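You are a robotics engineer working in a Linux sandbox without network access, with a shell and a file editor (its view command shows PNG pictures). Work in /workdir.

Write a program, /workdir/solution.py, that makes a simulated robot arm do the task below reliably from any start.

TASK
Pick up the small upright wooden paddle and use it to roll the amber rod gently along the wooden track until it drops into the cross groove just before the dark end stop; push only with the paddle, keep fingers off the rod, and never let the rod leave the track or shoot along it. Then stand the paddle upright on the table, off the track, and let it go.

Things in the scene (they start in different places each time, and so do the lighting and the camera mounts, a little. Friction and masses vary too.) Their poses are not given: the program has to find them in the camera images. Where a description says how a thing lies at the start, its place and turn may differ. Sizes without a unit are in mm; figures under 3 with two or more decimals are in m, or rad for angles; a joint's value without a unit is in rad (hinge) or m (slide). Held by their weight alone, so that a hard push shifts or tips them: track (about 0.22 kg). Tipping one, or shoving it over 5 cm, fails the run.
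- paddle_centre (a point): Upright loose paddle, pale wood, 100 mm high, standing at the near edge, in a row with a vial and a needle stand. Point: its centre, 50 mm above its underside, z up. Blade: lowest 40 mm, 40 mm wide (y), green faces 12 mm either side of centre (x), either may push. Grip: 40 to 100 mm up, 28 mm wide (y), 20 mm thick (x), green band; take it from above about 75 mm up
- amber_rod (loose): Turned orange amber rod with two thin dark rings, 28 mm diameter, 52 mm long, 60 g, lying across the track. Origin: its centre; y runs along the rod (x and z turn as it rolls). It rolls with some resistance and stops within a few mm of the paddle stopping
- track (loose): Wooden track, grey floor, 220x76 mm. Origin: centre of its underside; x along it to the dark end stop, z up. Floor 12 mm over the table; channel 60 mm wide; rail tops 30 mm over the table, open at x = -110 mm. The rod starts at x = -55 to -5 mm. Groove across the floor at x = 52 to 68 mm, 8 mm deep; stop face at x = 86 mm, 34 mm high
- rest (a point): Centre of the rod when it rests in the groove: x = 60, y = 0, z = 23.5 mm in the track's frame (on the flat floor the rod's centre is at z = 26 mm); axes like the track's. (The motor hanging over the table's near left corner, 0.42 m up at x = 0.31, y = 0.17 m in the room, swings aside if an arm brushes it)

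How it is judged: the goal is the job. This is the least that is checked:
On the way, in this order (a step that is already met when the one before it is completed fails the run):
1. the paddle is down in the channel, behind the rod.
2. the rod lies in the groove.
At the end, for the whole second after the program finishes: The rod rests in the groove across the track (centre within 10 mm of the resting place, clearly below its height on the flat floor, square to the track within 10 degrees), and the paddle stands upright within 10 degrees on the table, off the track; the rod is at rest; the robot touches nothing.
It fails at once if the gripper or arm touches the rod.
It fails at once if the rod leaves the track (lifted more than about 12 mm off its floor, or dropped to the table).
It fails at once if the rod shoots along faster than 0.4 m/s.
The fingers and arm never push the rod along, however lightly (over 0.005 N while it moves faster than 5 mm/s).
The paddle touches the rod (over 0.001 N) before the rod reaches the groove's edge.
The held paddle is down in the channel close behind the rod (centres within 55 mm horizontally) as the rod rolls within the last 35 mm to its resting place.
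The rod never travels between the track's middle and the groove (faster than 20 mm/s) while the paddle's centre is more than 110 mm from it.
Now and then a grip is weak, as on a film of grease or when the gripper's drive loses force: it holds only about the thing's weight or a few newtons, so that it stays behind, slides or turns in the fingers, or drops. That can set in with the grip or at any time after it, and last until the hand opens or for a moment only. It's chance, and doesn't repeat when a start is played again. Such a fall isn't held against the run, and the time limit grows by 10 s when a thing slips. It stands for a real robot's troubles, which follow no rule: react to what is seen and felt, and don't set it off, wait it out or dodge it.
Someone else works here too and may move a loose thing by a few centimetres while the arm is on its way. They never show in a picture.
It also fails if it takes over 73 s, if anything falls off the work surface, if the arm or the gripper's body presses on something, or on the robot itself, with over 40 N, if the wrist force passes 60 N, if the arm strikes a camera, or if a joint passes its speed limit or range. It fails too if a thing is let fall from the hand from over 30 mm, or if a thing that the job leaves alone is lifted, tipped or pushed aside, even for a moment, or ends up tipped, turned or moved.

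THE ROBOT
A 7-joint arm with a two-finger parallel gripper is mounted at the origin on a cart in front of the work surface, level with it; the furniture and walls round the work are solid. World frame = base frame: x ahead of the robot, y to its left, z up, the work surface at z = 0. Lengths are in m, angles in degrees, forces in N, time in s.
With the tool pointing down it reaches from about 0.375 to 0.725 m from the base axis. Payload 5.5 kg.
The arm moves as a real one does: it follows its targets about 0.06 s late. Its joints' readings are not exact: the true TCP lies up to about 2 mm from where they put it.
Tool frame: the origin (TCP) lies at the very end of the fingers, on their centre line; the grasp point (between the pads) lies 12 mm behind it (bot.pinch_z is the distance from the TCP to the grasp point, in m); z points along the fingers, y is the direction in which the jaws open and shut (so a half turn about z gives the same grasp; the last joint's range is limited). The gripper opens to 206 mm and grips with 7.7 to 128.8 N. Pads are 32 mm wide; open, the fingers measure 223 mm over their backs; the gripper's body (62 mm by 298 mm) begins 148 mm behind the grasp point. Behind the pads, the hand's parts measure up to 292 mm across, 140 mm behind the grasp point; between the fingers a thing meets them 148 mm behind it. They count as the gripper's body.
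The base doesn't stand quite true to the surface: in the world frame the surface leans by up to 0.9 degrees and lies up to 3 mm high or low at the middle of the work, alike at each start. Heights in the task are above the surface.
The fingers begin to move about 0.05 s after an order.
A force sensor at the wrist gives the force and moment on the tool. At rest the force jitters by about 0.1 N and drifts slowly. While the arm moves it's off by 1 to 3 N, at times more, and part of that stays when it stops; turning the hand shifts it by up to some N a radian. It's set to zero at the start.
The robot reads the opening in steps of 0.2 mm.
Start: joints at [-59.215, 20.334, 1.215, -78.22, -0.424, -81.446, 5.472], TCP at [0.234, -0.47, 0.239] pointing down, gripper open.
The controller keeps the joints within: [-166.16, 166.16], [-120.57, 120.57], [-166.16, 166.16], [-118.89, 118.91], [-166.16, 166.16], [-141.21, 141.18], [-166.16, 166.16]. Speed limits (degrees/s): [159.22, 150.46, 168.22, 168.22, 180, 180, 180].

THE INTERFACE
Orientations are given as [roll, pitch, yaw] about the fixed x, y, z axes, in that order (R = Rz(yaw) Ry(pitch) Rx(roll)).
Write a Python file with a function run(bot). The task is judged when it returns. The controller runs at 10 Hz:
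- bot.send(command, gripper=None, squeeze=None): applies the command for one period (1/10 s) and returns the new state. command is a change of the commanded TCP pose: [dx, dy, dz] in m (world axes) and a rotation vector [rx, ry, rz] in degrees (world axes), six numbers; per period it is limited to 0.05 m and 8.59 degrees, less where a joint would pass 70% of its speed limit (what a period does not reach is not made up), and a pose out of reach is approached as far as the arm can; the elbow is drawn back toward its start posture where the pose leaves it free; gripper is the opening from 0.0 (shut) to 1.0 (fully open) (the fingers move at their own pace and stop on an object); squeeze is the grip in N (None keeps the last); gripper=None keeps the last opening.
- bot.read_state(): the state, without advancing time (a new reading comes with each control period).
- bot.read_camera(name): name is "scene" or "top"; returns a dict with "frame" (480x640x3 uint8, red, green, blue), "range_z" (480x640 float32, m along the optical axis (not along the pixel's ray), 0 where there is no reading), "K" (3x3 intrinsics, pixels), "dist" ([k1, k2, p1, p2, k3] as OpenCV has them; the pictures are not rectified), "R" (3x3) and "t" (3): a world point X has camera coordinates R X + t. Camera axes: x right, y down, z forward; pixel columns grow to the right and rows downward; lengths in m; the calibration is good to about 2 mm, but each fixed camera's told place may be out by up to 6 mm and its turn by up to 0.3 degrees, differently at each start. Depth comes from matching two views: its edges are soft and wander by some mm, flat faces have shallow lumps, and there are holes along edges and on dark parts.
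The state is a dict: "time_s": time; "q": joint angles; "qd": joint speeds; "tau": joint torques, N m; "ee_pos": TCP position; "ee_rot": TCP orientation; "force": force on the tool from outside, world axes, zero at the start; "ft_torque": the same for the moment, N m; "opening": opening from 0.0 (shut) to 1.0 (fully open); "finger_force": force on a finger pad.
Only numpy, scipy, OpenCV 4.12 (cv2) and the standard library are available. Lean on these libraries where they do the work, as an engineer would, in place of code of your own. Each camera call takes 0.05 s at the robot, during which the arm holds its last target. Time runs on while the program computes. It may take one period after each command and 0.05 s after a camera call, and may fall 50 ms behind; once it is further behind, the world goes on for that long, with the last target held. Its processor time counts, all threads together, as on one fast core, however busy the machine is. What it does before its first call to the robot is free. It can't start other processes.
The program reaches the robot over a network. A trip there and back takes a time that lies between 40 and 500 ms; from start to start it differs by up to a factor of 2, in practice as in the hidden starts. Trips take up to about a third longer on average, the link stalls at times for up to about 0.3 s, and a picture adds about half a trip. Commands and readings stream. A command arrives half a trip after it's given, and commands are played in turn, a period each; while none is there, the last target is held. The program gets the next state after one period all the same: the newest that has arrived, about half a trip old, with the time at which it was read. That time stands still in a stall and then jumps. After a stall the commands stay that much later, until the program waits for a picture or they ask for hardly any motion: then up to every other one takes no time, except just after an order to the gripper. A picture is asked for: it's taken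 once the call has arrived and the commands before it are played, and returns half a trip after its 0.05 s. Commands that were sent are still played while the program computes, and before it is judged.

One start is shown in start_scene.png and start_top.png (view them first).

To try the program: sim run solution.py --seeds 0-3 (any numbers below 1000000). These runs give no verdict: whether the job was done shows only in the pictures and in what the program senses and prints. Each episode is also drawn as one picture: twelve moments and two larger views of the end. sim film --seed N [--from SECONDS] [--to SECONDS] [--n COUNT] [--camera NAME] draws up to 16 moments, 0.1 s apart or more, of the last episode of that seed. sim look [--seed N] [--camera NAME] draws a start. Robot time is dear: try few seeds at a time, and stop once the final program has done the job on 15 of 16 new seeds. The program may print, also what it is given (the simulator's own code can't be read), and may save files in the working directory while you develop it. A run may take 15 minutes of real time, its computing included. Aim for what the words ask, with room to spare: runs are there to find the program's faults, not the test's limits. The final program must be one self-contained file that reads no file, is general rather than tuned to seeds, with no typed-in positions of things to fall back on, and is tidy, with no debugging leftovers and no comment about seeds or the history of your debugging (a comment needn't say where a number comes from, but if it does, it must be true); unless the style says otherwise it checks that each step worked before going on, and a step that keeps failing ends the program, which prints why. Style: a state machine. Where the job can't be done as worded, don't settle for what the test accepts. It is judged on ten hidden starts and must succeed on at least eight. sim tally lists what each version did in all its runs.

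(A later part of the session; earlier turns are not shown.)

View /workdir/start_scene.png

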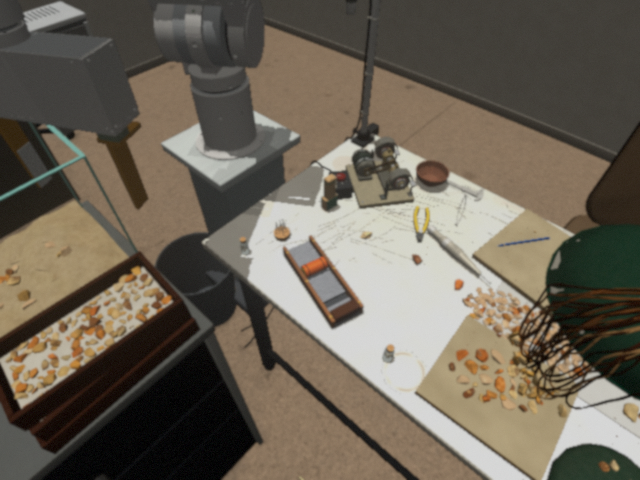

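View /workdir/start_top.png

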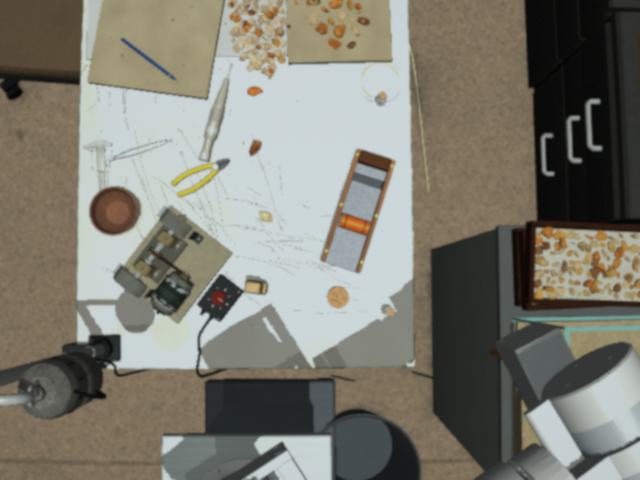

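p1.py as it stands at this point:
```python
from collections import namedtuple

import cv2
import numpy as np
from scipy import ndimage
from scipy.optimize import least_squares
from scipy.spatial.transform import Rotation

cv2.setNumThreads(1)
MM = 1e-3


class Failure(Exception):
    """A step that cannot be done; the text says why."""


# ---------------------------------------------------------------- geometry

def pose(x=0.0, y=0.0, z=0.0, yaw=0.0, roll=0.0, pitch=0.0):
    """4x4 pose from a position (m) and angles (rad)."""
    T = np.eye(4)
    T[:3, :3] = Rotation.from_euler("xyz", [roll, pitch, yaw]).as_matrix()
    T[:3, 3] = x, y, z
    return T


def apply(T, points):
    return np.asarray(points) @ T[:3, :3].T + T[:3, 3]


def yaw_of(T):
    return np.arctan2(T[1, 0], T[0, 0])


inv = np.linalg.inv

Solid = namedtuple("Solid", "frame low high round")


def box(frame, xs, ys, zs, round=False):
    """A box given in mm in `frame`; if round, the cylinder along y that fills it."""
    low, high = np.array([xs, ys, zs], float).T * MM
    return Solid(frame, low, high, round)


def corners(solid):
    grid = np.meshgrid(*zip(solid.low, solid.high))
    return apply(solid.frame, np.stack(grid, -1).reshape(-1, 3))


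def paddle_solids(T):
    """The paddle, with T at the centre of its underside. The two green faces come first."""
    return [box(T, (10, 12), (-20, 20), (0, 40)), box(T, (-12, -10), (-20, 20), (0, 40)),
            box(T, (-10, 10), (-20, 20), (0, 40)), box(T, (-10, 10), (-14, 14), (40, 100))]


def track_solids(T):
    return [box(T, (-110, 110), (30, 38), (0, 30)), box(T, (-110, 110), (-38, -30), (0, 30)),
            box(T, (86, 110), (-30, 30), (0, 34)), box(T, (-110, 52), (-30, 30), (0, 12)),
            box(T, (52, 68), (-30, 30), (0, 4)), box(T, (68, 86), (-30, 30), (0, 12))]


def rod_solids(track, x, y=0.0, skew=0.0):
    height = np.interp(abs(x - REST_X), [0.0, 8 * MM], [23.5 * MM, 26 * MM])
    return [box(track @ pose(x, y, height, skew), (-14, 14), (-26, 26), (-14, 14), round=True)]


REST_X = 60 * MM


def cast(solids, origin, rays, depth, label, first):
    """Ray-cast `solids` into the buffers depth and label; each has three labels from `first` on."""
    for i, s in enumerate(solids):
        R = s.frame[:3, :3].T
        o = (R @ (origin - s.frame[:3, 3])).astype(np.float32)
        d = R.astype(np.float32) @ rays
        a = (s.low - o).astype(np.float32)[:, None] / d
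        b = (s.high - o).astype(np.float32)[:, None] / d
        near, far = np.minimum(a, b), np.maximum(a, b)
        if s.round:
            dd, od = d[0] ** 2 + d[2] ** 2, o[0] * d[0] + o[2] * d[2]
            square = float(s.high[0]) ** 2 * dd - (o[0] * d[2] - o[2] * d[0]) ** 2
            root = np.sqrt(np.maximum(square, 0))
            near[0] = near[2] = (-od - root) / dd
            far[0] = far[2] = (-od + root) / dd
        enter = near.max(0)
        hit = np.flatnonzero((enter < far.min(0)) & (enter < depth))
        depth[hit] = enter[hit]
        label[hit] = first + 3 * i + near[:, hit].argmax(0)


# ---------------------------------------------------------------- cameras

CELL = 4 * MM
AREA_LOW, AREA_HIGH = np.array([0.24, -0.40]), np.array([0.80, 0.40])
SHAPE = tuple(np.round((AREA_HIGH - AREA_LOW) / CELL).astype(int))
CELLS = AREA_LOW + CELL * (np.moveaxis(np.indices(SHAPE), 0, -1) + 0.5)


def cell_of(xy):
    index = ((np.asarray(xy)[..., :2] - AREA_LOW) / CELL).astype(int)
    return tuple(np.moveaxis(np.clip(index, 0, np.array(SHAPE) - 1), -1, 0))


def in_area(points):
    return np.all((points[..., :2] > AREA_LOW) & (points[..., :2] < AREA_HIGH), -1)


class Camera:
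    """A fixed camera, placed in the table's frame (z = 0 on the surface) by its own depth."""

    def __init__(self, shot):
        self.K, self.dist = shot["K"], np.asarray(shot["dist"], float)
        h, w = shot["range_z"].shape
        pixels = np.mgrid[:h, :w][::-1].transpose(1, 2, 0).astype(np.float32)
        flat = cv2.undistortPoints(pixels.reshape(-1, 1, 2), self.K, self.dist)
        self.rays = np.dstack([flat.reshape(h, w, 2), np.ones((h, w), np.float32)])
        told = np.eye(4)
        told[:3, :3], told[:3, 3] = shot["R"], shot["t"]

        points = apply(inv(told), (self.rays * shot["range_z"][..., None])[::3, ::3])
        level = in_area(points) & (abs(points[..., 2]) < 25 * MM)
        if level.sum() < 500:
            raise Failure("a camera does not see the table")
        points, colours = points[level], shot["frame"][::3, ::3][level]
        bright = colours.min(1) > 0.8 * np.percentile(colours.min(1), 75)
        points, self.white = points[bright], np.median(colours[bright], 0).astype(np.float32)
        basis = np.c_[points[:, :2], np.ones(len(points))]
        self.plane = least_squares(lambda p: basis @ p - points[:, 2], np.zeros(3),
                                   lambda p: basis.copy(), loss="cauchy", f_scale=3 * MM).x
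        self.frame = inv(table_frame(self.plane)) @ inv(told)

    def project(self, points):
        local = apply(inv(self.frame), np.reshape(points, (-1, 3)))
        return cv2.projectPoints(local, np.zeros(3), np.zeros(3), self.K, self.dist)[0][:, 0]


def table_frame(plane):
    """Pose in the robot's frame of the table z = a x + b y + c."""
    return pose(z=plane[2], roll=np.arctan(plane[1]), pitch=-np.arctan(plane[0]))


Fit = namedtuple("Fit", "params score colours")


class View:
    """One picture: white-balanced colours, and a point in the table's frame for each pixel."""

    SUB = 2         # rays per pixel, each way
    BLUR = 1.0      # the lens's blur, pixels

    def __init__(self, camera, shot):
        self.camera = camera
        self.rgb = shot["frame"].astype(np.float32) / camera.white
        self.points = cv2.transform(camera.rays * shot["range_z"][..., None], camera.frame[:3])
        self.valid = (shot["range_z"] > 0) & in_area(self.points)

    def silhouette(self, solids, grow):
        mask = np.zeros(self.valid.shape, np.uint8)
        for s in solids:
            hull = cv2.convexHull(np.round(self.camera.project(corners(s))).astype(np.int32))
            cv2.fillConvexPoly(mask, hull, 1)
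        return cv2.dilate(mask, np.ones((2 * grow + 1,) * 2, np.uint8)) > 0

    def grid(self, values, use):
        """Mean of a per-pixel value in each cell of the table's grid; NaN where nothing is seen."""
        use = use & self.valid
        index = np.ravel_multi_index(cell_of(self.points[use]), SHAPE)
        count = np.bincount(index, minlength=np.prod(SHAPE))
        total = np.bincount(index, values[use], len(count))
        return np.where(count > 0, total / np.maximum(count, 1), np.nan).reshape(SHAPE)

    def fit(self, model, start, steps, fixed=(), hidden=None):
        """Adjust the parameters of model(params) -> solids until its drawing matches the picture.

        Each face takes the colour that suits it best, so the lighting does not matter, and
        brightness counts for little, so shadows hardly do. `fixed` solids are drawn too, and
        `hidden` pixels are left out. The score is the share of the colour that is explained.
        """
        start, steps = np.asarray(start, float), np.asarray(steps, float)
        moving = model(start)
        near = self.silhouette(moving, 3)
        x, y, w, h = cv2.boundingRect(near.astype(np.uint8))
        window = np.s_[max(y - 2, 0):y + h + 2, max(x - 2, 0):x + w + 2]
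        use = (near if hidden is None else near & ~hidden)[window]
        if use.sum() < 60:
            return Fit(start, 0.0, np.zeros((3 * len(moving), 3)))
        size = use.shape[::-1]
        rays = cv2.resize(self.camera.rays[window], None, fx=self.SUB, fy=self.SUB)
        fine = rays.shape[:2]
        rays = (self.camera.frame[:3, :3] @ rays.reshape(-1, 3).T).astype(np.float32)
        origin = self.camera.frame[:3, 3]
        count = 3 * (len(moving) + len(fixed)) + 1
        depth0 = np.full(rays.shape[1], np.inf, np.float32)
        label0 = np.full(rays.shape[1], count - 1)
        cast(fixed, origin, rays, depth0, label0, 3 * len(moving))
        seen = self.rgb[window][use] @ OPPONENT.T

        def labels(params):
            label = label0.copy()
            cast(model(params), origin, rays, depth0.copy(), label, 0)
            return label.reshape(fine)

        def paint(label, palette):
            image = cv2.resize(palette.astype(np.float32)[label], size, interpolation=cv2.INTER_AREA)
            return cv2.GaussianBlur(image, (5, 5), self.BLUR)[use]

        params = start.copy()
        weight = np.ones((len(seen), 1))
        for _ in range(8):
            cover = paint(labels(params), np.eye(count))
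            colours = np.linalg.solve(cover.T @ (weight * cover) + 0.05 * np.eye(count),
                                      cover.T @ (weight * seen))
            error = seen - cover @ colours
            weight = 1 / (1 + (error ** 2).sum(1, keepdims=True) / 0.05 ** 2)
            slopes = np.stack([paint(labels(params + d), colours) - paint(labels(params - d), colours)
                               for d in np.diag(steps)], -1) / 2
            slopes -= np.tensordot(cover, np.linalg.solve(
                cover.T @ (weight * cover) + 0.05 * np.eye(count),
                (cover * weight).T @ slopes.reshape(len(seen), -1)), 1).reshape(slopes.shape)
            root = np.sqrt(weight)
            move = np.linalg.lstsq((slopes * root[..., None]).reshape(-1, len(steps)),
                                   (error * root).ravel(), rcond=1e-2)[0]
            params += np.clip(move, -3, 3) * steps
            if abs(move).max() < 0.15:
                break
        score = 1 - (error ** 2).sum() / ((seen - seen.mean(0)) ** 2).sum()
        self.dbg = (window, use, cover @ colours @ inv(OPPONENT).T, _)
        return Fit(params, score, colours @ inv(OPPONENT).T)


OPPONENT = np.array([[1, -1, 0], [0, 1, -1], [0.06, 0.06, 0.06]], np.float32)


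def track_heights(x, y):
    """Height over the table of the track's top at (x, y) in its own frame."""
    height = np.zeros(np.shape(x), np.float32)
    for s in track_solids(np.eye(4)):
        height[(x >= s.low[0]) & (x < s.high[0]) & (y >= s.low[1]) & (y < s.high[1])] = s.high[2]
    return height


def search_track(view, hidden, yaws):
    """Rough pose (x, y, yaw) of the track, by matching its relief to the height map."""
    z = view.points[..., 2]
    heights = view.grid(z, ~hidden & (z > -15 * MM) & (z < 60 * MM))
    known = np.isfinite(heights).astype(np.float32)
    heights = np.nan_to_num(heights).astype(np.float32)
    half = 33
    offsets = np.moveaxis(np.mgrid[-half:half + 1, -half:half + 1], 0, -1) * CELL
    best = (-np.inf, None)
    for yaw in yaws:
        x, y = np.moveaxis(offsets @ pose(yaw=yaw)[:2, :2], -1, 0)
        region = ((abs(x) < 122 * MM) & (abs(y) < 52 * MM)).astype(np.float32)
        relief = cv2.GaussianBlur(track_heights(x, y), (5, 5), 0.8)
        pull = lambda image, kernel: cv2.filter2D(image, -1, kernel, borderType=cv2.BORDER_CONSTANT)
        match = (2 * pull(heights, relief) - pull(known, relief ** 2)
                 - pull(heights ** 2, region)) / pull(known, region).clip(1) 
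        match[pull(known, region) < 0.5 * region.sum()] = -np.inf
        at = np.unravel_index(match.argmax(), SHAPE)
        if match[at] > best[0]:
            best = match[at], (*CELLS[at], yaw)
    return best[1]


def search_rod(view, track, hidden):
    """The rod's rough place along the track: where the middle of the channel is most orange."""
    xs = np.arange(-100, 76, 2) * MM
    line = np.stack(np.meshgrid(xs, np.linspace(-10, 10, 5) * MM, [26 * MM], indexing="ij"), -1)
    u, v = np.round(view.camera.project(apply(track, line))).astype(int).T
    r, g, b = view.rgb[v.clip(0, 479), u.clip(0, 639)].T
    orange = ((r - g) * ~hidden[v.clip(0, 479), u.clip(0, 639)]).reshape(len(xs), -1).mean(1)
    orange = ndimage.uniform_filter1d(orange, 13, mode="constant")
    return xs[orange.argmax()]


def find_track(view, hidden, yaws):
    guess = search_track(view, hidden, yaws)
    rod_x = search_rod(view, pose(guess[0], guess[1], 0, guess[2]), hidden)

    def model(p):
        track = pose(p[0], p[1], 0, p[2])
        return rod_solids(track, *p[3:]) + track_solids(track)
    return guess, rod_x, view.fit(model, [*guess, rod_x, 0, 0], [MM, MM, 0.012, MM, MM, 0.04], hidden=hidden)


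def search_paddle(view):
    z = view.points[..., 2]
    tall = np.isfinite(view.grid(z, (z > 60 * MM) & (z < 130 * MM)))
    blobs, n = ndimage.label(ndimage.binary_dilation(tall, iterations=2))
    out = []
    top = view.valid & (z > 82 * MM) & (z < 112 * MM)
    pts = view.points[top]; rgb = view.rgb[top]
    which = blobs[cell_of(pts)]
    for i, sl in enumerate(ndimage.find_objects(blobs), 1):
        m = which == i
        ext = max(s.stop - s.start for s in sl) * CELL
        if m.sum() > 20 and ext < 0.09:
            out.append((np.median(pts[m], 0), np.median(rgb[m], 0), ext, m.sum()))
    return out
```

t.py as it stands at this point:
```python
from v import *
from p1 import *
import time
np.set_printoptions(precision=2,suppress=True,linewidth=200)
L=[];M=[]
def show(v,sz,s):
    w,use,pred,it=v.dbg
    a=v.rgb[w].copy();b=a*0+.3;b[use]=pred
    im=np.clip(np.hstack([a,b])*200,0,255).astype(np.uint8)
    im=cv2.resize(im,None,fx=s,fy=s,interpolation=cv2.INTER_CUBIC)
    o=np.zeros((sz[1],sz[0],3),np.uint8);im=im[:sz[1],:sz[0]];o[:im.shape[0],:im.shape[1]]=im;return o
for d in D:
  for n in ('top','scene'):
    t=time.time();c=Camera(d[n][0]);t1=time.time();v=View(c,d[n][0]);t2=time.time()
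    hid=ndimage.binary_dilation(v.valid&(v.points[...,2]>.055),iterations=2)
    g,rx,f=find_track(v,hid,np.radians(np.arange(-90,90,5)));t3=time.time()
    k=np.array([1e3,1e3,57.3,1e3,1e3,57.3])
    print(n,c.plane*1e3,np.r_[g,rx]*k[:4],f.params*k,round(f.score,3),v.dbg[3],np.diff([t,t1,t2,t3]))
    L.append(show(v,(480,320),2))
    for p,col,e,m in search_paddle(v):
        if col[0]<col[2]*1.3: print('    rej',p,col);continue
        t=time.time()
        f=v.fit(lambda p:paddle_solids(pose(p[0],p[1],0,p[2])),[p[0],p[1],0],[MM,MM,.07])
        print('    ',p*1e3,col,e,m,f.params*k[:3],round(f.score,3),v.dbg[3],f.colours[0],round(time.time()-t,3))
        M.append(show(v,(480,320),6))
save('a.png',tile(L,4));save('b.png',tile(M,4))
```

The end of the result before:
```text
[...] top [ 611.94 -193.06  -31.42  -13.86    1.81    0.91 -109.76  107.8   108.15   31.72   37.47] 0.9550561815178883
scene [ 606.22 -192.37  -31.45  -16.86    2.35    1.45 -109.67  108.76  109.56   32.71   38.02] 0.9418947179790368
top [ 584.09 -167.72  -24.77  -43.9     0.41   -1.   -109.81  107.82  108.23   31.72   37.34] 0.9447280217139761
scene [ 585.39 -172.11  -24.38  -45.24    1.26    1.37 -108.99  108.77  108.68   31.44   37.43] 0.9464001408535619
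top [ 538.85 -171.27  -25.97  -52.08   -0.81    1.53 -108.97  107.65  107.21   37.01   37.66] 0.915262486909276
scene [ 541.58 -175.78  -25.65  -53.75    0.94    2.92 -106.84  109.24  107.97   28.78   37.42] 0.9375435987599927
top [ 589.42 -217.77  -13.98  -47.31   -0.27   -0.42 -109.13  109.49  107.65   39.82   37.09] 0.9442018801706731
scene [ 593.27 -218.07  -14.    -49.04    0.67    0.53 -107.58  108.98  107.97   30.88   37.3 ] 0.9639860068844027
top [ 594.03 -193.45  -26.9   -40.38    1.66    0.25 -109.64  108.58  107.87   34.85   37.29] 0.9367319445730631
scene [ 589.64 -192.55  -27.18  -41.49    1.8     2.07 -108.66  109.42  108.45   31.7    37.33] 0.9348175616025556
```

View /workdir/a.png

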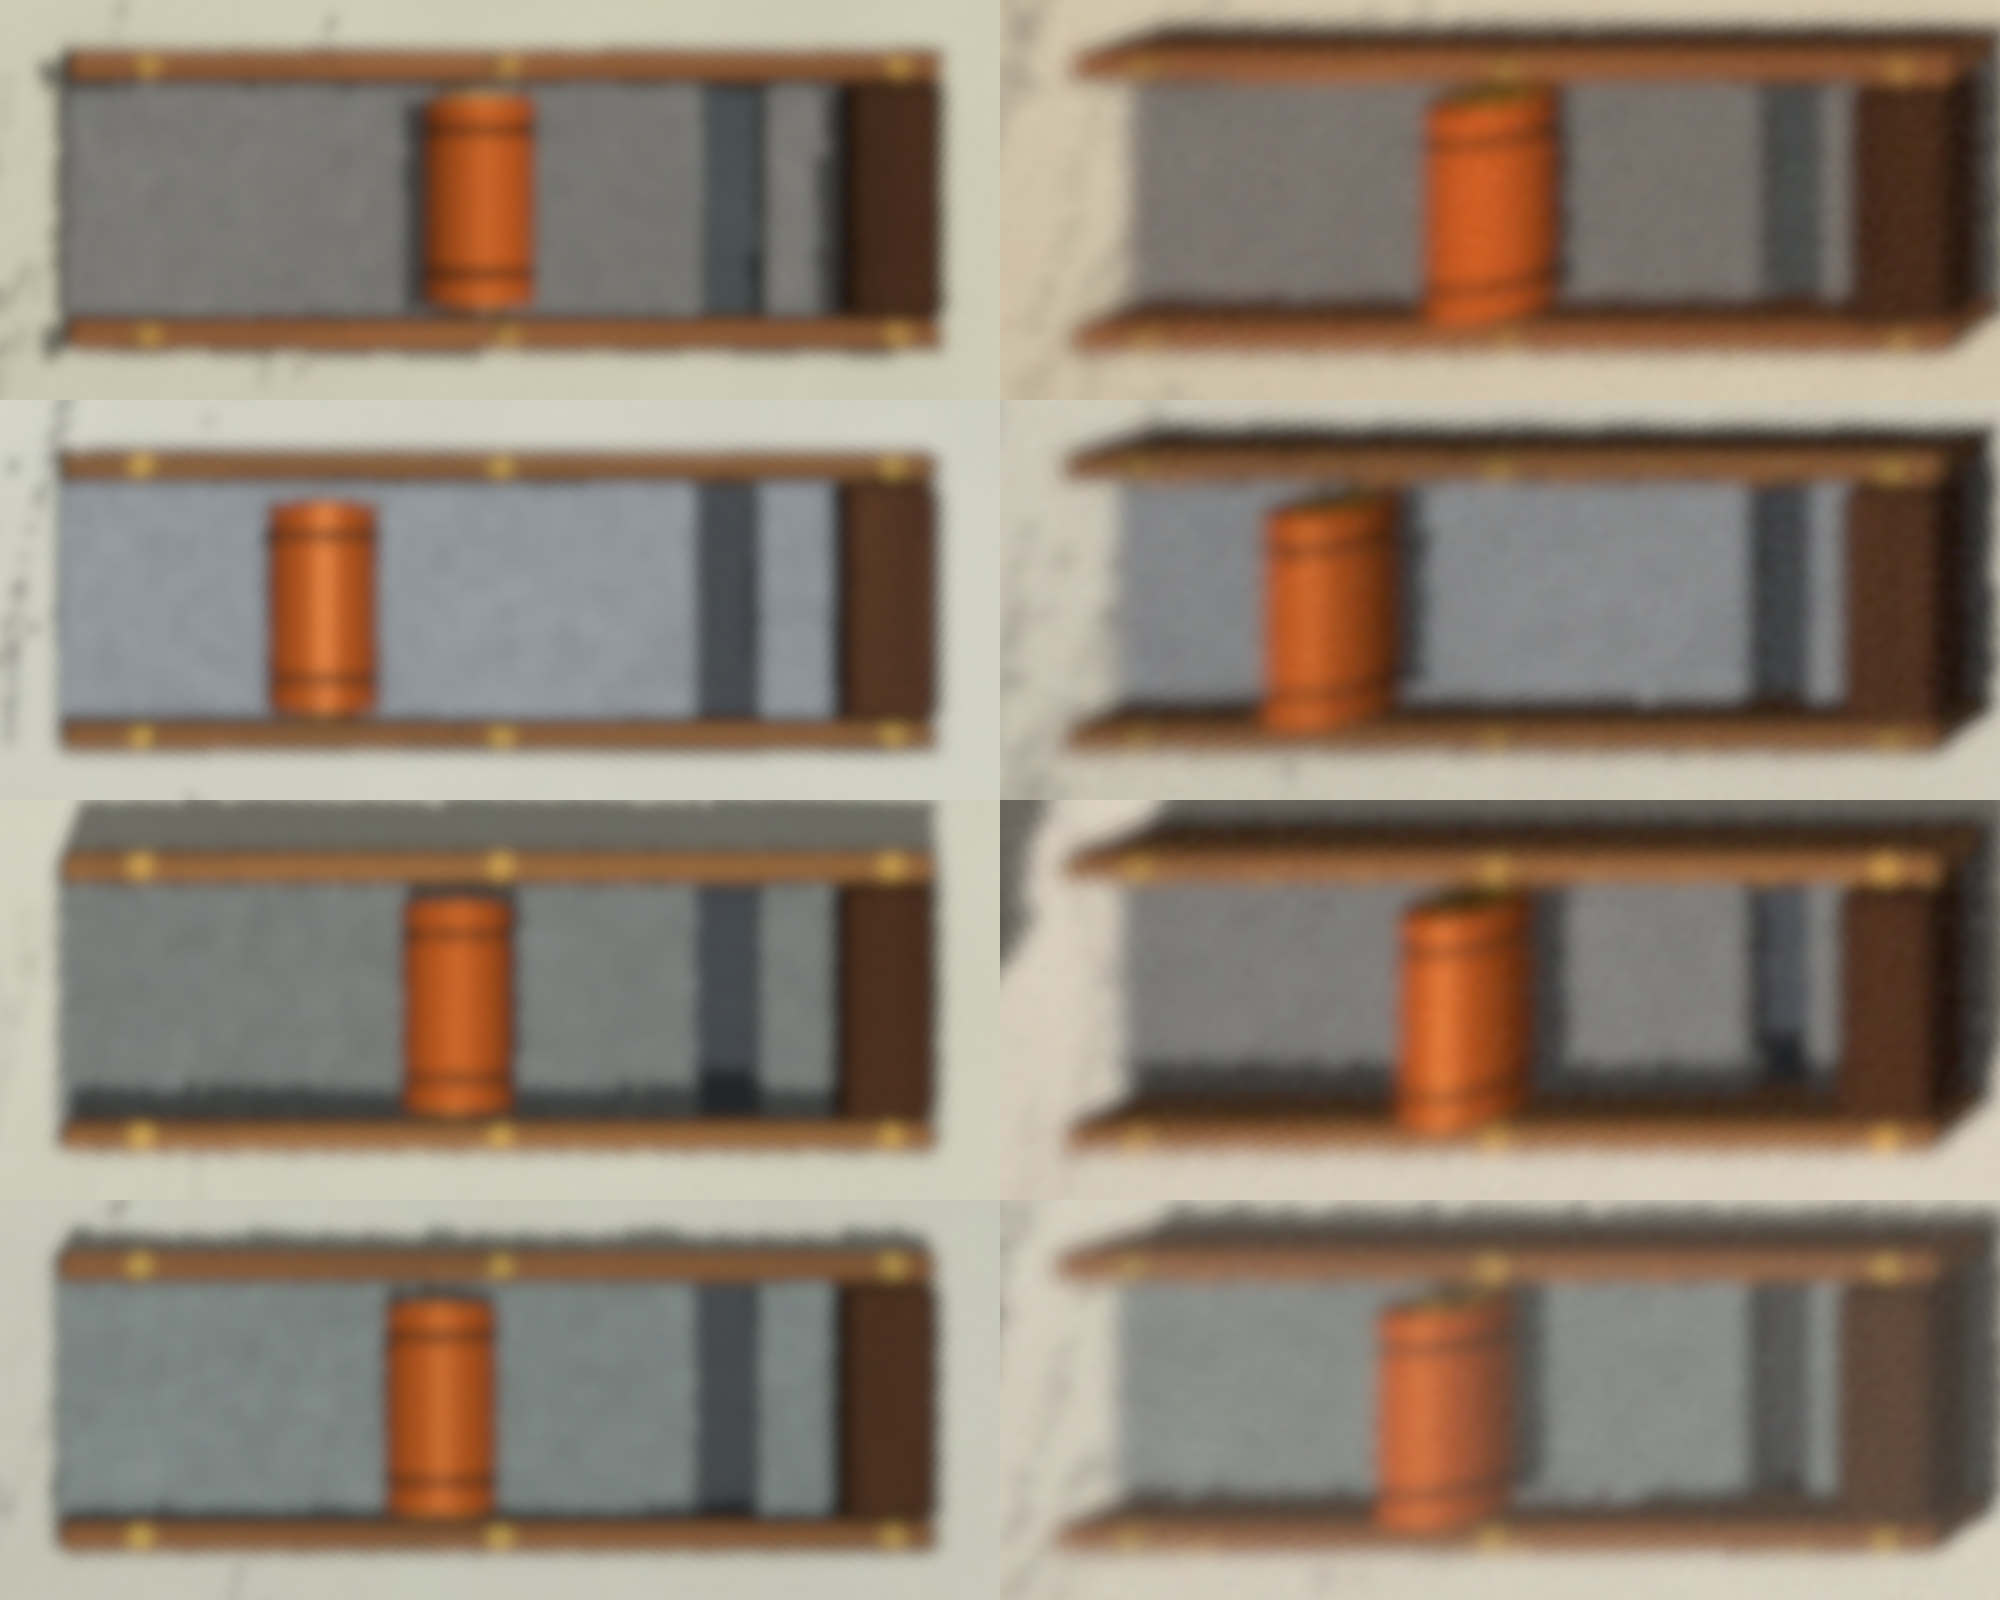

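```bash
cd /workdir; python3 - <<'E'
s=open('p1.py').read()
s=s.replace('from scipy import ndimage','from scipy import fft, ndimage')
a=s.index('Solid = namedtuple');b=s.index('def corners')
s=s[:a]+'''Solid = namedtuple("Solid", "frame low high material")
TABLE, GREEN, PALE, ROD, RAIL, STOP, FLOOR, GROOVE, FINGER = range(9)
REST_X = 60 * MM


def box(frame, xs, ys, zs, material):
    """A box given in mm in `frame`. One of material ROD is the cylinder along y that fills it."""
    low, high = np.array([xs, ys, zs], float).T * MM
    return Solid(frame, low, high, material)


'''+s[b:]
a=s.index('def paddle_solids');b=s.index('# ---------------------------------------------------------------- cameras')
s=s[:a]+'''def paddle_solids(T):
    """The paddle, with T at the centre of its underside."""
    return [box(T, (-12, 12), (-19.9, 19.9), (0.1, 39.9), GREEN),
            box(T, (-10.5, 10.5), (-20, 20), (0, 40), PALE),
            box(T, (-9.5, 9.5), (-13.5, 13.5), (40, 100), PALE)]


def track_solids(T):
    return [box(T, (-110, 110), (30, 38), (0, 30), RAIL),
            box(T, (-110, 110), (-38, -30), (0, 30), RAIL),
            box(T, (-110, 86), (-30, 30), (0, 4), GROOVE),
            box(T, (-110, 52), (-30, 30), (0, 12), FLOOR),
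            box(T, (68, 86), (-30, 30), (0, 12), FLOOR),
            box(T, (86, 110), (-30, 30), (0, 34), STOP)]


def rod_solids(track, x, y=0.0, skew=0.0):
    height = np.interp(abs(x - REST_X), [0.0, 8 * MM], [23.5 * MM, 26 * MM])
    return [box(track @ pose(x, y, height, skew), (-14, 14), (-26, 26), (-14, 14), ROD)]


def cast(solids, origin, rays, depth, label):
    """Ray-cast solids into the buffers. A label is 2 * material, plus 1 on a top face."""
    for s in solids:
        R = s.frame[:3, :3].T
        o = (R @ (origin - s.frame[:3, 3])).astype(np.float32)
        d = R.astype(np.float32) @ rays
        a = (s.low - o).astype(np.float32)[:, None] / d
        b = (s.high - o).astype(np.float32)[:, None] / d
        near, far = np.minimum(a, b), np.maximum(a, b)
        if s.material == ROD:
            dd, od = d[0] ** 2 + d[2] ** 2, o[0] * d[0] + o[2] * d[2]
            square = float(s.high[0]) ** 2 * dd - (o[0] * d[2] - o[2] * d[0]) ** 2
            root = np.sqrt(np.maximum(square, 0))
            near[0] = near[2] = (-od - root) / dd
            far[0] = far[2] = (-od + root) / dd
        enter = near.max(0)
        hit = np.flatnonzero((enter < far.min(0)) & (enter < depth))
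        depth[hit] = enter[hit]
        if s.material == ROD:
            top = o[2] + enter[hit] * d[2, hit] > 0.5 * s.high[2]
        else:
            top = near[R[:, 2].__abs__().argmax(), hit] == enter[hit]
        label[hit] = 2 * s.material + top


'''.replace('R[:, 2].__abs__()','abs(R[:, 2])')+s[b:]
a=s.index('        use = (near if hidden');b=s.index('OPPONENT = np')
s=s[:a]+'''        use = (near if hidden is None else near & ~hidden)[window]
        count = 2 * FINGER + 2
        if use.sum() < 60:
            return Fit(start, 0.0, np.zeros((count, 3)))
        size = use.shape[::-1]
        drawn = cv2.resize(cv2.dilate(use.astype(np.uint8), np.ones((5, 5), np.uint8)), None,
                           fx=self.SUB, fy=self.SUB, interpolation=cv2.INTER_NEAREST) > 0
        rays = cv2.resize(self.camera.rays[window], None, fx=self.SUB, fy=self.SUB)[drawn]
        rays = (self.camera.frame[:3, :3] @ rays.T).astype(np.float32)
        origin = self.camera.frame[:3, 3]
        depth0 = np.full(rays.shape[1], np.inf, np.float32)
        label0 = np.zeros(rays.shape[1], np.uint8)
        cast(fixed, origin, rays, depth0, label0)
        light = self.rgb[window][use] ** GAMMA      # the lens blurs in linear light
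        gain = (light.mean(1, keepdims=True) + 0.05) ** (1 / GAMMA - 1) / GAMMA
        seen = gain * light @ OPPONENT.T

        def labels(params):
            label, image = label0.copy(), np.zeros(drawn.shape, np.uint8)
            cast(model(params), origin, rays, depth0.copy(), label)
            image[drawn] = label
            return image

        def paint(label, palette):
            image = np.take(palette.astype(np.float32), label, axis=0)
            image = cv2.resize(image, size, interpolation=cv2.INTER_AREA)
            return gain * cv2.GaussianBlur(image, (5, 5), self.BLUR)[use]

        params = start.copy()
        weight = np.ones((len(seen), 1))
        for _ in range(10):
            cover = paint(labels(params), np.eye(count))
            solver = np.linalg.solve(cover.T @ (weight * cover) + 0.01 * np.eye(count),
                                     (weight * cover).T)
            colours = solver @ seen
            error = seen - cover @ colours
            weight = 1 / (1 + (error ** 2).sum(1, keepdims=True) / 0.05 ** 2)
            root = np.sqrt(weight)
            slopes = [paint(labels(params + d), colours) - paint(labels(params - d), colours)
                      for d in np.diag(steps)]
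            slopes = [(root * (s - cover @ (solver @ s))).ravel() / 2 for s in slopes]
            move = np.linalg.lstsq(np.transpose(slopes), (root * error).ravel(), rcond=1e-2)[0]
            params += np.clip(move, -3, 3) * steps
            if abs(move).max() < 0.25:
                break
        score = 1 - (error ** 2).sum() / ((seen - seen.mean(0)) ** 2).sum()
        self.dbg = (window, use, ((cover @ colours / gain) @ inv(OPPONENT).T).clip(0)**(1/GAMMA), _)
        return Fit(params, score, (colours @ inv(OPPONENT).T).clip(0) ** (1 / GAMMA))


GAMMA = 2.2
'''+s[b:]
a=s.index('def search_track');b=s.index('def search_rod')
s=s[:a]+'''PADDED = (180, 240)
TRACK_YAWS = np.radians(np.arange(-180, 180, 5))


def track_kernels(yaw):
    """Spectra with which a height map is correlated to match the track's relief at this yaw."""
    offsets = np.moveaxis(np.indices(PADDED), 0, -1) - np.array(PADDED) // 2
    x, y = np.moveaxis(CELL * offsets @ pose(yaw=yaw)[:2, :2], -1, 0)
    region = ((abs(x) < 122 * MM) & (abs(y) < 52 * MM)).astype(np.float32)
    relief = cv2.GaussianBlur(track_heights(x, y), (5, 5), 0.8)
    return fft.rfft2(fft.ifftshift(np.stack([2 * relief, -relief ** 2, -region]), (1, 2))).conj()


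TRACK_KERNELS = [track_kernels(yaw) for yaw in TRACK_YAWS]


def search_track(view, hidden):
    """Rough x, y and yaw of the track: where its relief fits the heights better than bare table."""
    z = view.points[..., 2]
    heights = view.grid(z, ~hidden & (z > -15 * MM) & (z < 60 * MM))
    known, heights = np.isfinite(heights), np.nan_to_num(heights)
    spectra = fft.rfft2(np.float32([heights, known, heights ** 2]), PADDED)
    spectra[2] *= 0.7
    match = np.array([fft.irfft2((spectra * kernels).sum(0), PADDED)[:SHAPE[0], :SHAPE[1]]
                      for kernels in TRACK_KERNELS])
    k, i, j = np.unravel_index(match.argmax(), match.shape)
    view.m=match.max((1,2))
    return np.r_[CELLS[i, j], TRACK_YAWS[k]]


'''+s[b:]
s=s.replace('def find_track(view, hidden, yaws)','def find_track(view, hidden)').replace('search_track(view, hidden, yaws)','search_track(view, hidden)')
open('p1.py','w').write(s)
t=open('t.py').read()
t=t.replace("find_track(v,hid,np.radians(np.arange(-90,90,5)))","find_track(v,hid);T=pose(*f.params[:2],0,f.params[2]);k0=v.m.argmax();print('flip',v.m.max()*1e3,np.roll(v.m,-k0)[10:-10].max()*1e3)").replace("print('    rej',p,col);","").replace("print('    ',p*1e3,col,e,m,","print('    ',p*1e3,apply(inv(T),np.r_[f.params[:2],0])[:2]*1e3,").replace('f.colours[0]','f.colours[2]')
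open('t.py','w').write(t)
E
OMP_NUM_THREADS=1 python3 t.py
```

View /workdir/b.png

```text
flip 59.91454 7.911964e-05
top [ 7.76 14.04 -1.85] [ 610. -174.  -30.  -10.] [ 606.1  -171.76  -28.36   -5.2     0.13    0.  ] 0.931 4 [0.12 0.02 0.49]
     [ 424.31 -110.27   93.29] [-188.56  -31.43] [ 425.24 -109.85  -27.44] 0.815 6 [1.85 1.84 1.77] 0.03
flip 67.837875 5.7715354
scene [ 7.96 14.37 -9.24] [ 614. -178.  -30.   -8.] [ 613.78 -179.3   -28.29   -5.98    1.19   -0.2 ] 0.963 3 [0.06 0.02 0.34]
     [ 437.   -120.53   94.22] [-190.03  -31.26] [ 431.63 -116.77  -26.65] 0.951 5 [0.25 0.36 0.31] 0.045
flip 59.344505 8.33582e-05
top [6.32 5.17 0.58] [ 618. -210.  -25.  -46.] [ 616.98 -209.39  -27.64  -44.19    1.41    0.29] 0.94 3 [0.06 0.02 0.45]
     [ 373.77 -278.78   91.41] [-183.85 -175.36] [ 372.76 -279.47    8.56] 0.922 4 [0. 0. 0.] 0.027
flip 62.90432 10.688126
scene [  9.53   7.94 -11.1 ] [ 618. -202.  -30.  -46.] [ 618.45 -204.76  -27.7   -45.22    2.55    0.09] 0.948 2 [0.06 0.02 0.25]
     [ 380.09 -277.82   93.39] [-184.38 -176.15] [ 373.32 -275.02   10.44] 0.674 3 [0.18 0.24 0.21] 0.03
flip 45.752117 0.000101725265
top [ 7.78 11.71  0.74] [ 582. -190.  -20.  -12.] [ 580.59 -188.94  -22.49  -10.24    0.88    0.45] 0.914 3 [0.06 0.02 0.36]
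     [ 425.91 -140.82   93.64] [-160.81   -9.97] [ 428.2  -136.65  -26.68] 0.706 6 [0. 0. 0.] 0.042
flip 61.729362 0.12564199
scene [ 9.41 15.36 -4.83] [ 574. -186.  -25.  -10.] [ 576.21 -188.51  -22.48  -10.38    2.99    0.15] 0.897 3 [0.06 0.02 0.36]
     [ 428.24 -142.28   93.71] [-158.83  -13.2 ] [ 424.4  -139.99  -28.11] 0.562 8 [0.18 0.24 0.2 ] 0.076
flip 63.709408 8.4771054e-05
top [ 6.81 10.1  -3.89] [ 614. -194.  -30.  -16.] [ 611.65 -192.53  -31.4   -14.36    1.29    0.16] 0.931 2 [0.06 0.02 0.29]
     [472.1  -98.22  93.66] [-171.67   10.13] [470.39 -94.45 -14.15] 0.719 5 [0.91 0.97 0.86] 0.039
flip 70.94016 6.645338
scene [ 4.34 15.35  1.55] [ 606. -190.  -30.  -18.] [ 606.14 -191.7   -31.44  -15.88    2.69    0.37] 0.936 3 [0.06 0.02 0.3 ]
     [468.26 -94.5   94.51] [-173.31   10.8 ] [463.9  -92.1   -8.31] 0.671 4 [0.32 0.36 0.34] 0.03
flip 54.815006 0.00011585376
top [  5.98  10.8  -11.03] [ 590. -170.  -25.  -50.] [ 583.74 -167.44  -24.8   -43.88    0.35    0.03] 0.949 4 [0.06 0.02 0.39]
     [424.19 -19.54  93.46] [-208.88   66.14] [421.86 -19.79   0.87] 0.669 2 [0.85 0.96 0.9 ] 0.017
flip 72.69642 3.6086528
scene [ 5.5  10.54 -0.49] [ 586. -170.  -25.  -46.] [ 585.25 -171.35  -24.38  -43.66    1.67   -0.17] 0.956 3 [0.04 0.02 0.24]
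     [428.7  -28.03  93.02] [-206.49   66.19] [424.49 -25.83   0.96] 0.311 3 [0.32 0.35 0.31] 0.025
flip 59.74425 0.00010737666
top [ 4.83 12.08 -6.65] [ 538. -174.  -25.  -52.] [ 538.69 -171.65  -25.97  -52.47   -0.41   -0.05] 0.913 2 [0.05 0.02 0.3 ]
     [ 380.26 -218.3    95.02] [-124.32 -114.61] [ 376.73 -220.25   -4.61] 0.226 5 [0. 0. 0.] 0.036
flip 71.04772 5.0096073
scene [ 5.73  9.44 -2.86] [ 542. -174.  -25.  -56.] [ 541.62 -174.8   -25.62  -51.9     0.22   -0.21] 0.947 4 [0.06 0.03 0.37]
     [ 385.71 -229.56   94.58] [-122.75 -115.41] [ 381.04 -225.79   -2.01] 0.319 4 [0.18 0.22 0.18] 0.039
flip 51.841965 9.042245e-05
top [10.26  7.75 -2.58] [ 594. -218.  -15.  -52.] [ 589.72 -217.82  -13.99  -47.29   -0.36   -0.14] 0.949 3 [0.06 0.02 0.39]
     [ 359.29 -249.95   95.35] [-216.82  -87.64] [ 358.15 -250.44    6.85] 0.89 2 [0.73 0.75 0.73] 0.023
flip 71.9121 11.213215
scene [ 9.27 10.81 -1.71] [ 590. -214.  -15.  -46.] [ 593.09 -217.36  -14.11  -47.32    1.09   -0.26] 0.965 3 [0.07 0.03 0.35]
     [ 368.46 -253.36   93.43] [-215.34  -88.05] [ 362.78 -250.25    9.31] 0.389 3 [0.27 0.34 0.29] 0.031
flip 54.443443 3.1983833
top [12.57 11.05 -9.73] [ 598. -198.  -25.  -46.] [ 594.07 -193.47  -26.89  -39.89    1.26    0.04] 0.938 5 [0.06 0.02 0.64]
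     [ 421.68 -227.13   95.7 ] [-140.2  -108.12] [ 420.13 -226.51   -3.22] 0.845 2 [0. 0. 0.] 0.023
flip 71.2504 1.0871774
scene [ 5.65 12.46 -4.84] [ 590. -190.  -25.  -44.] [ 589.54 -191.66  -27.2   -40.45    2.68    0.24] 0.948 3 [0.06 0.02 0.3 ]
     [ 422.52 -227.37   93.01] [-138.82 -108.12] [ 416.65 -224.38   -4.42] 0.832 3 [0.27 0.29 0.27] 0.03
```

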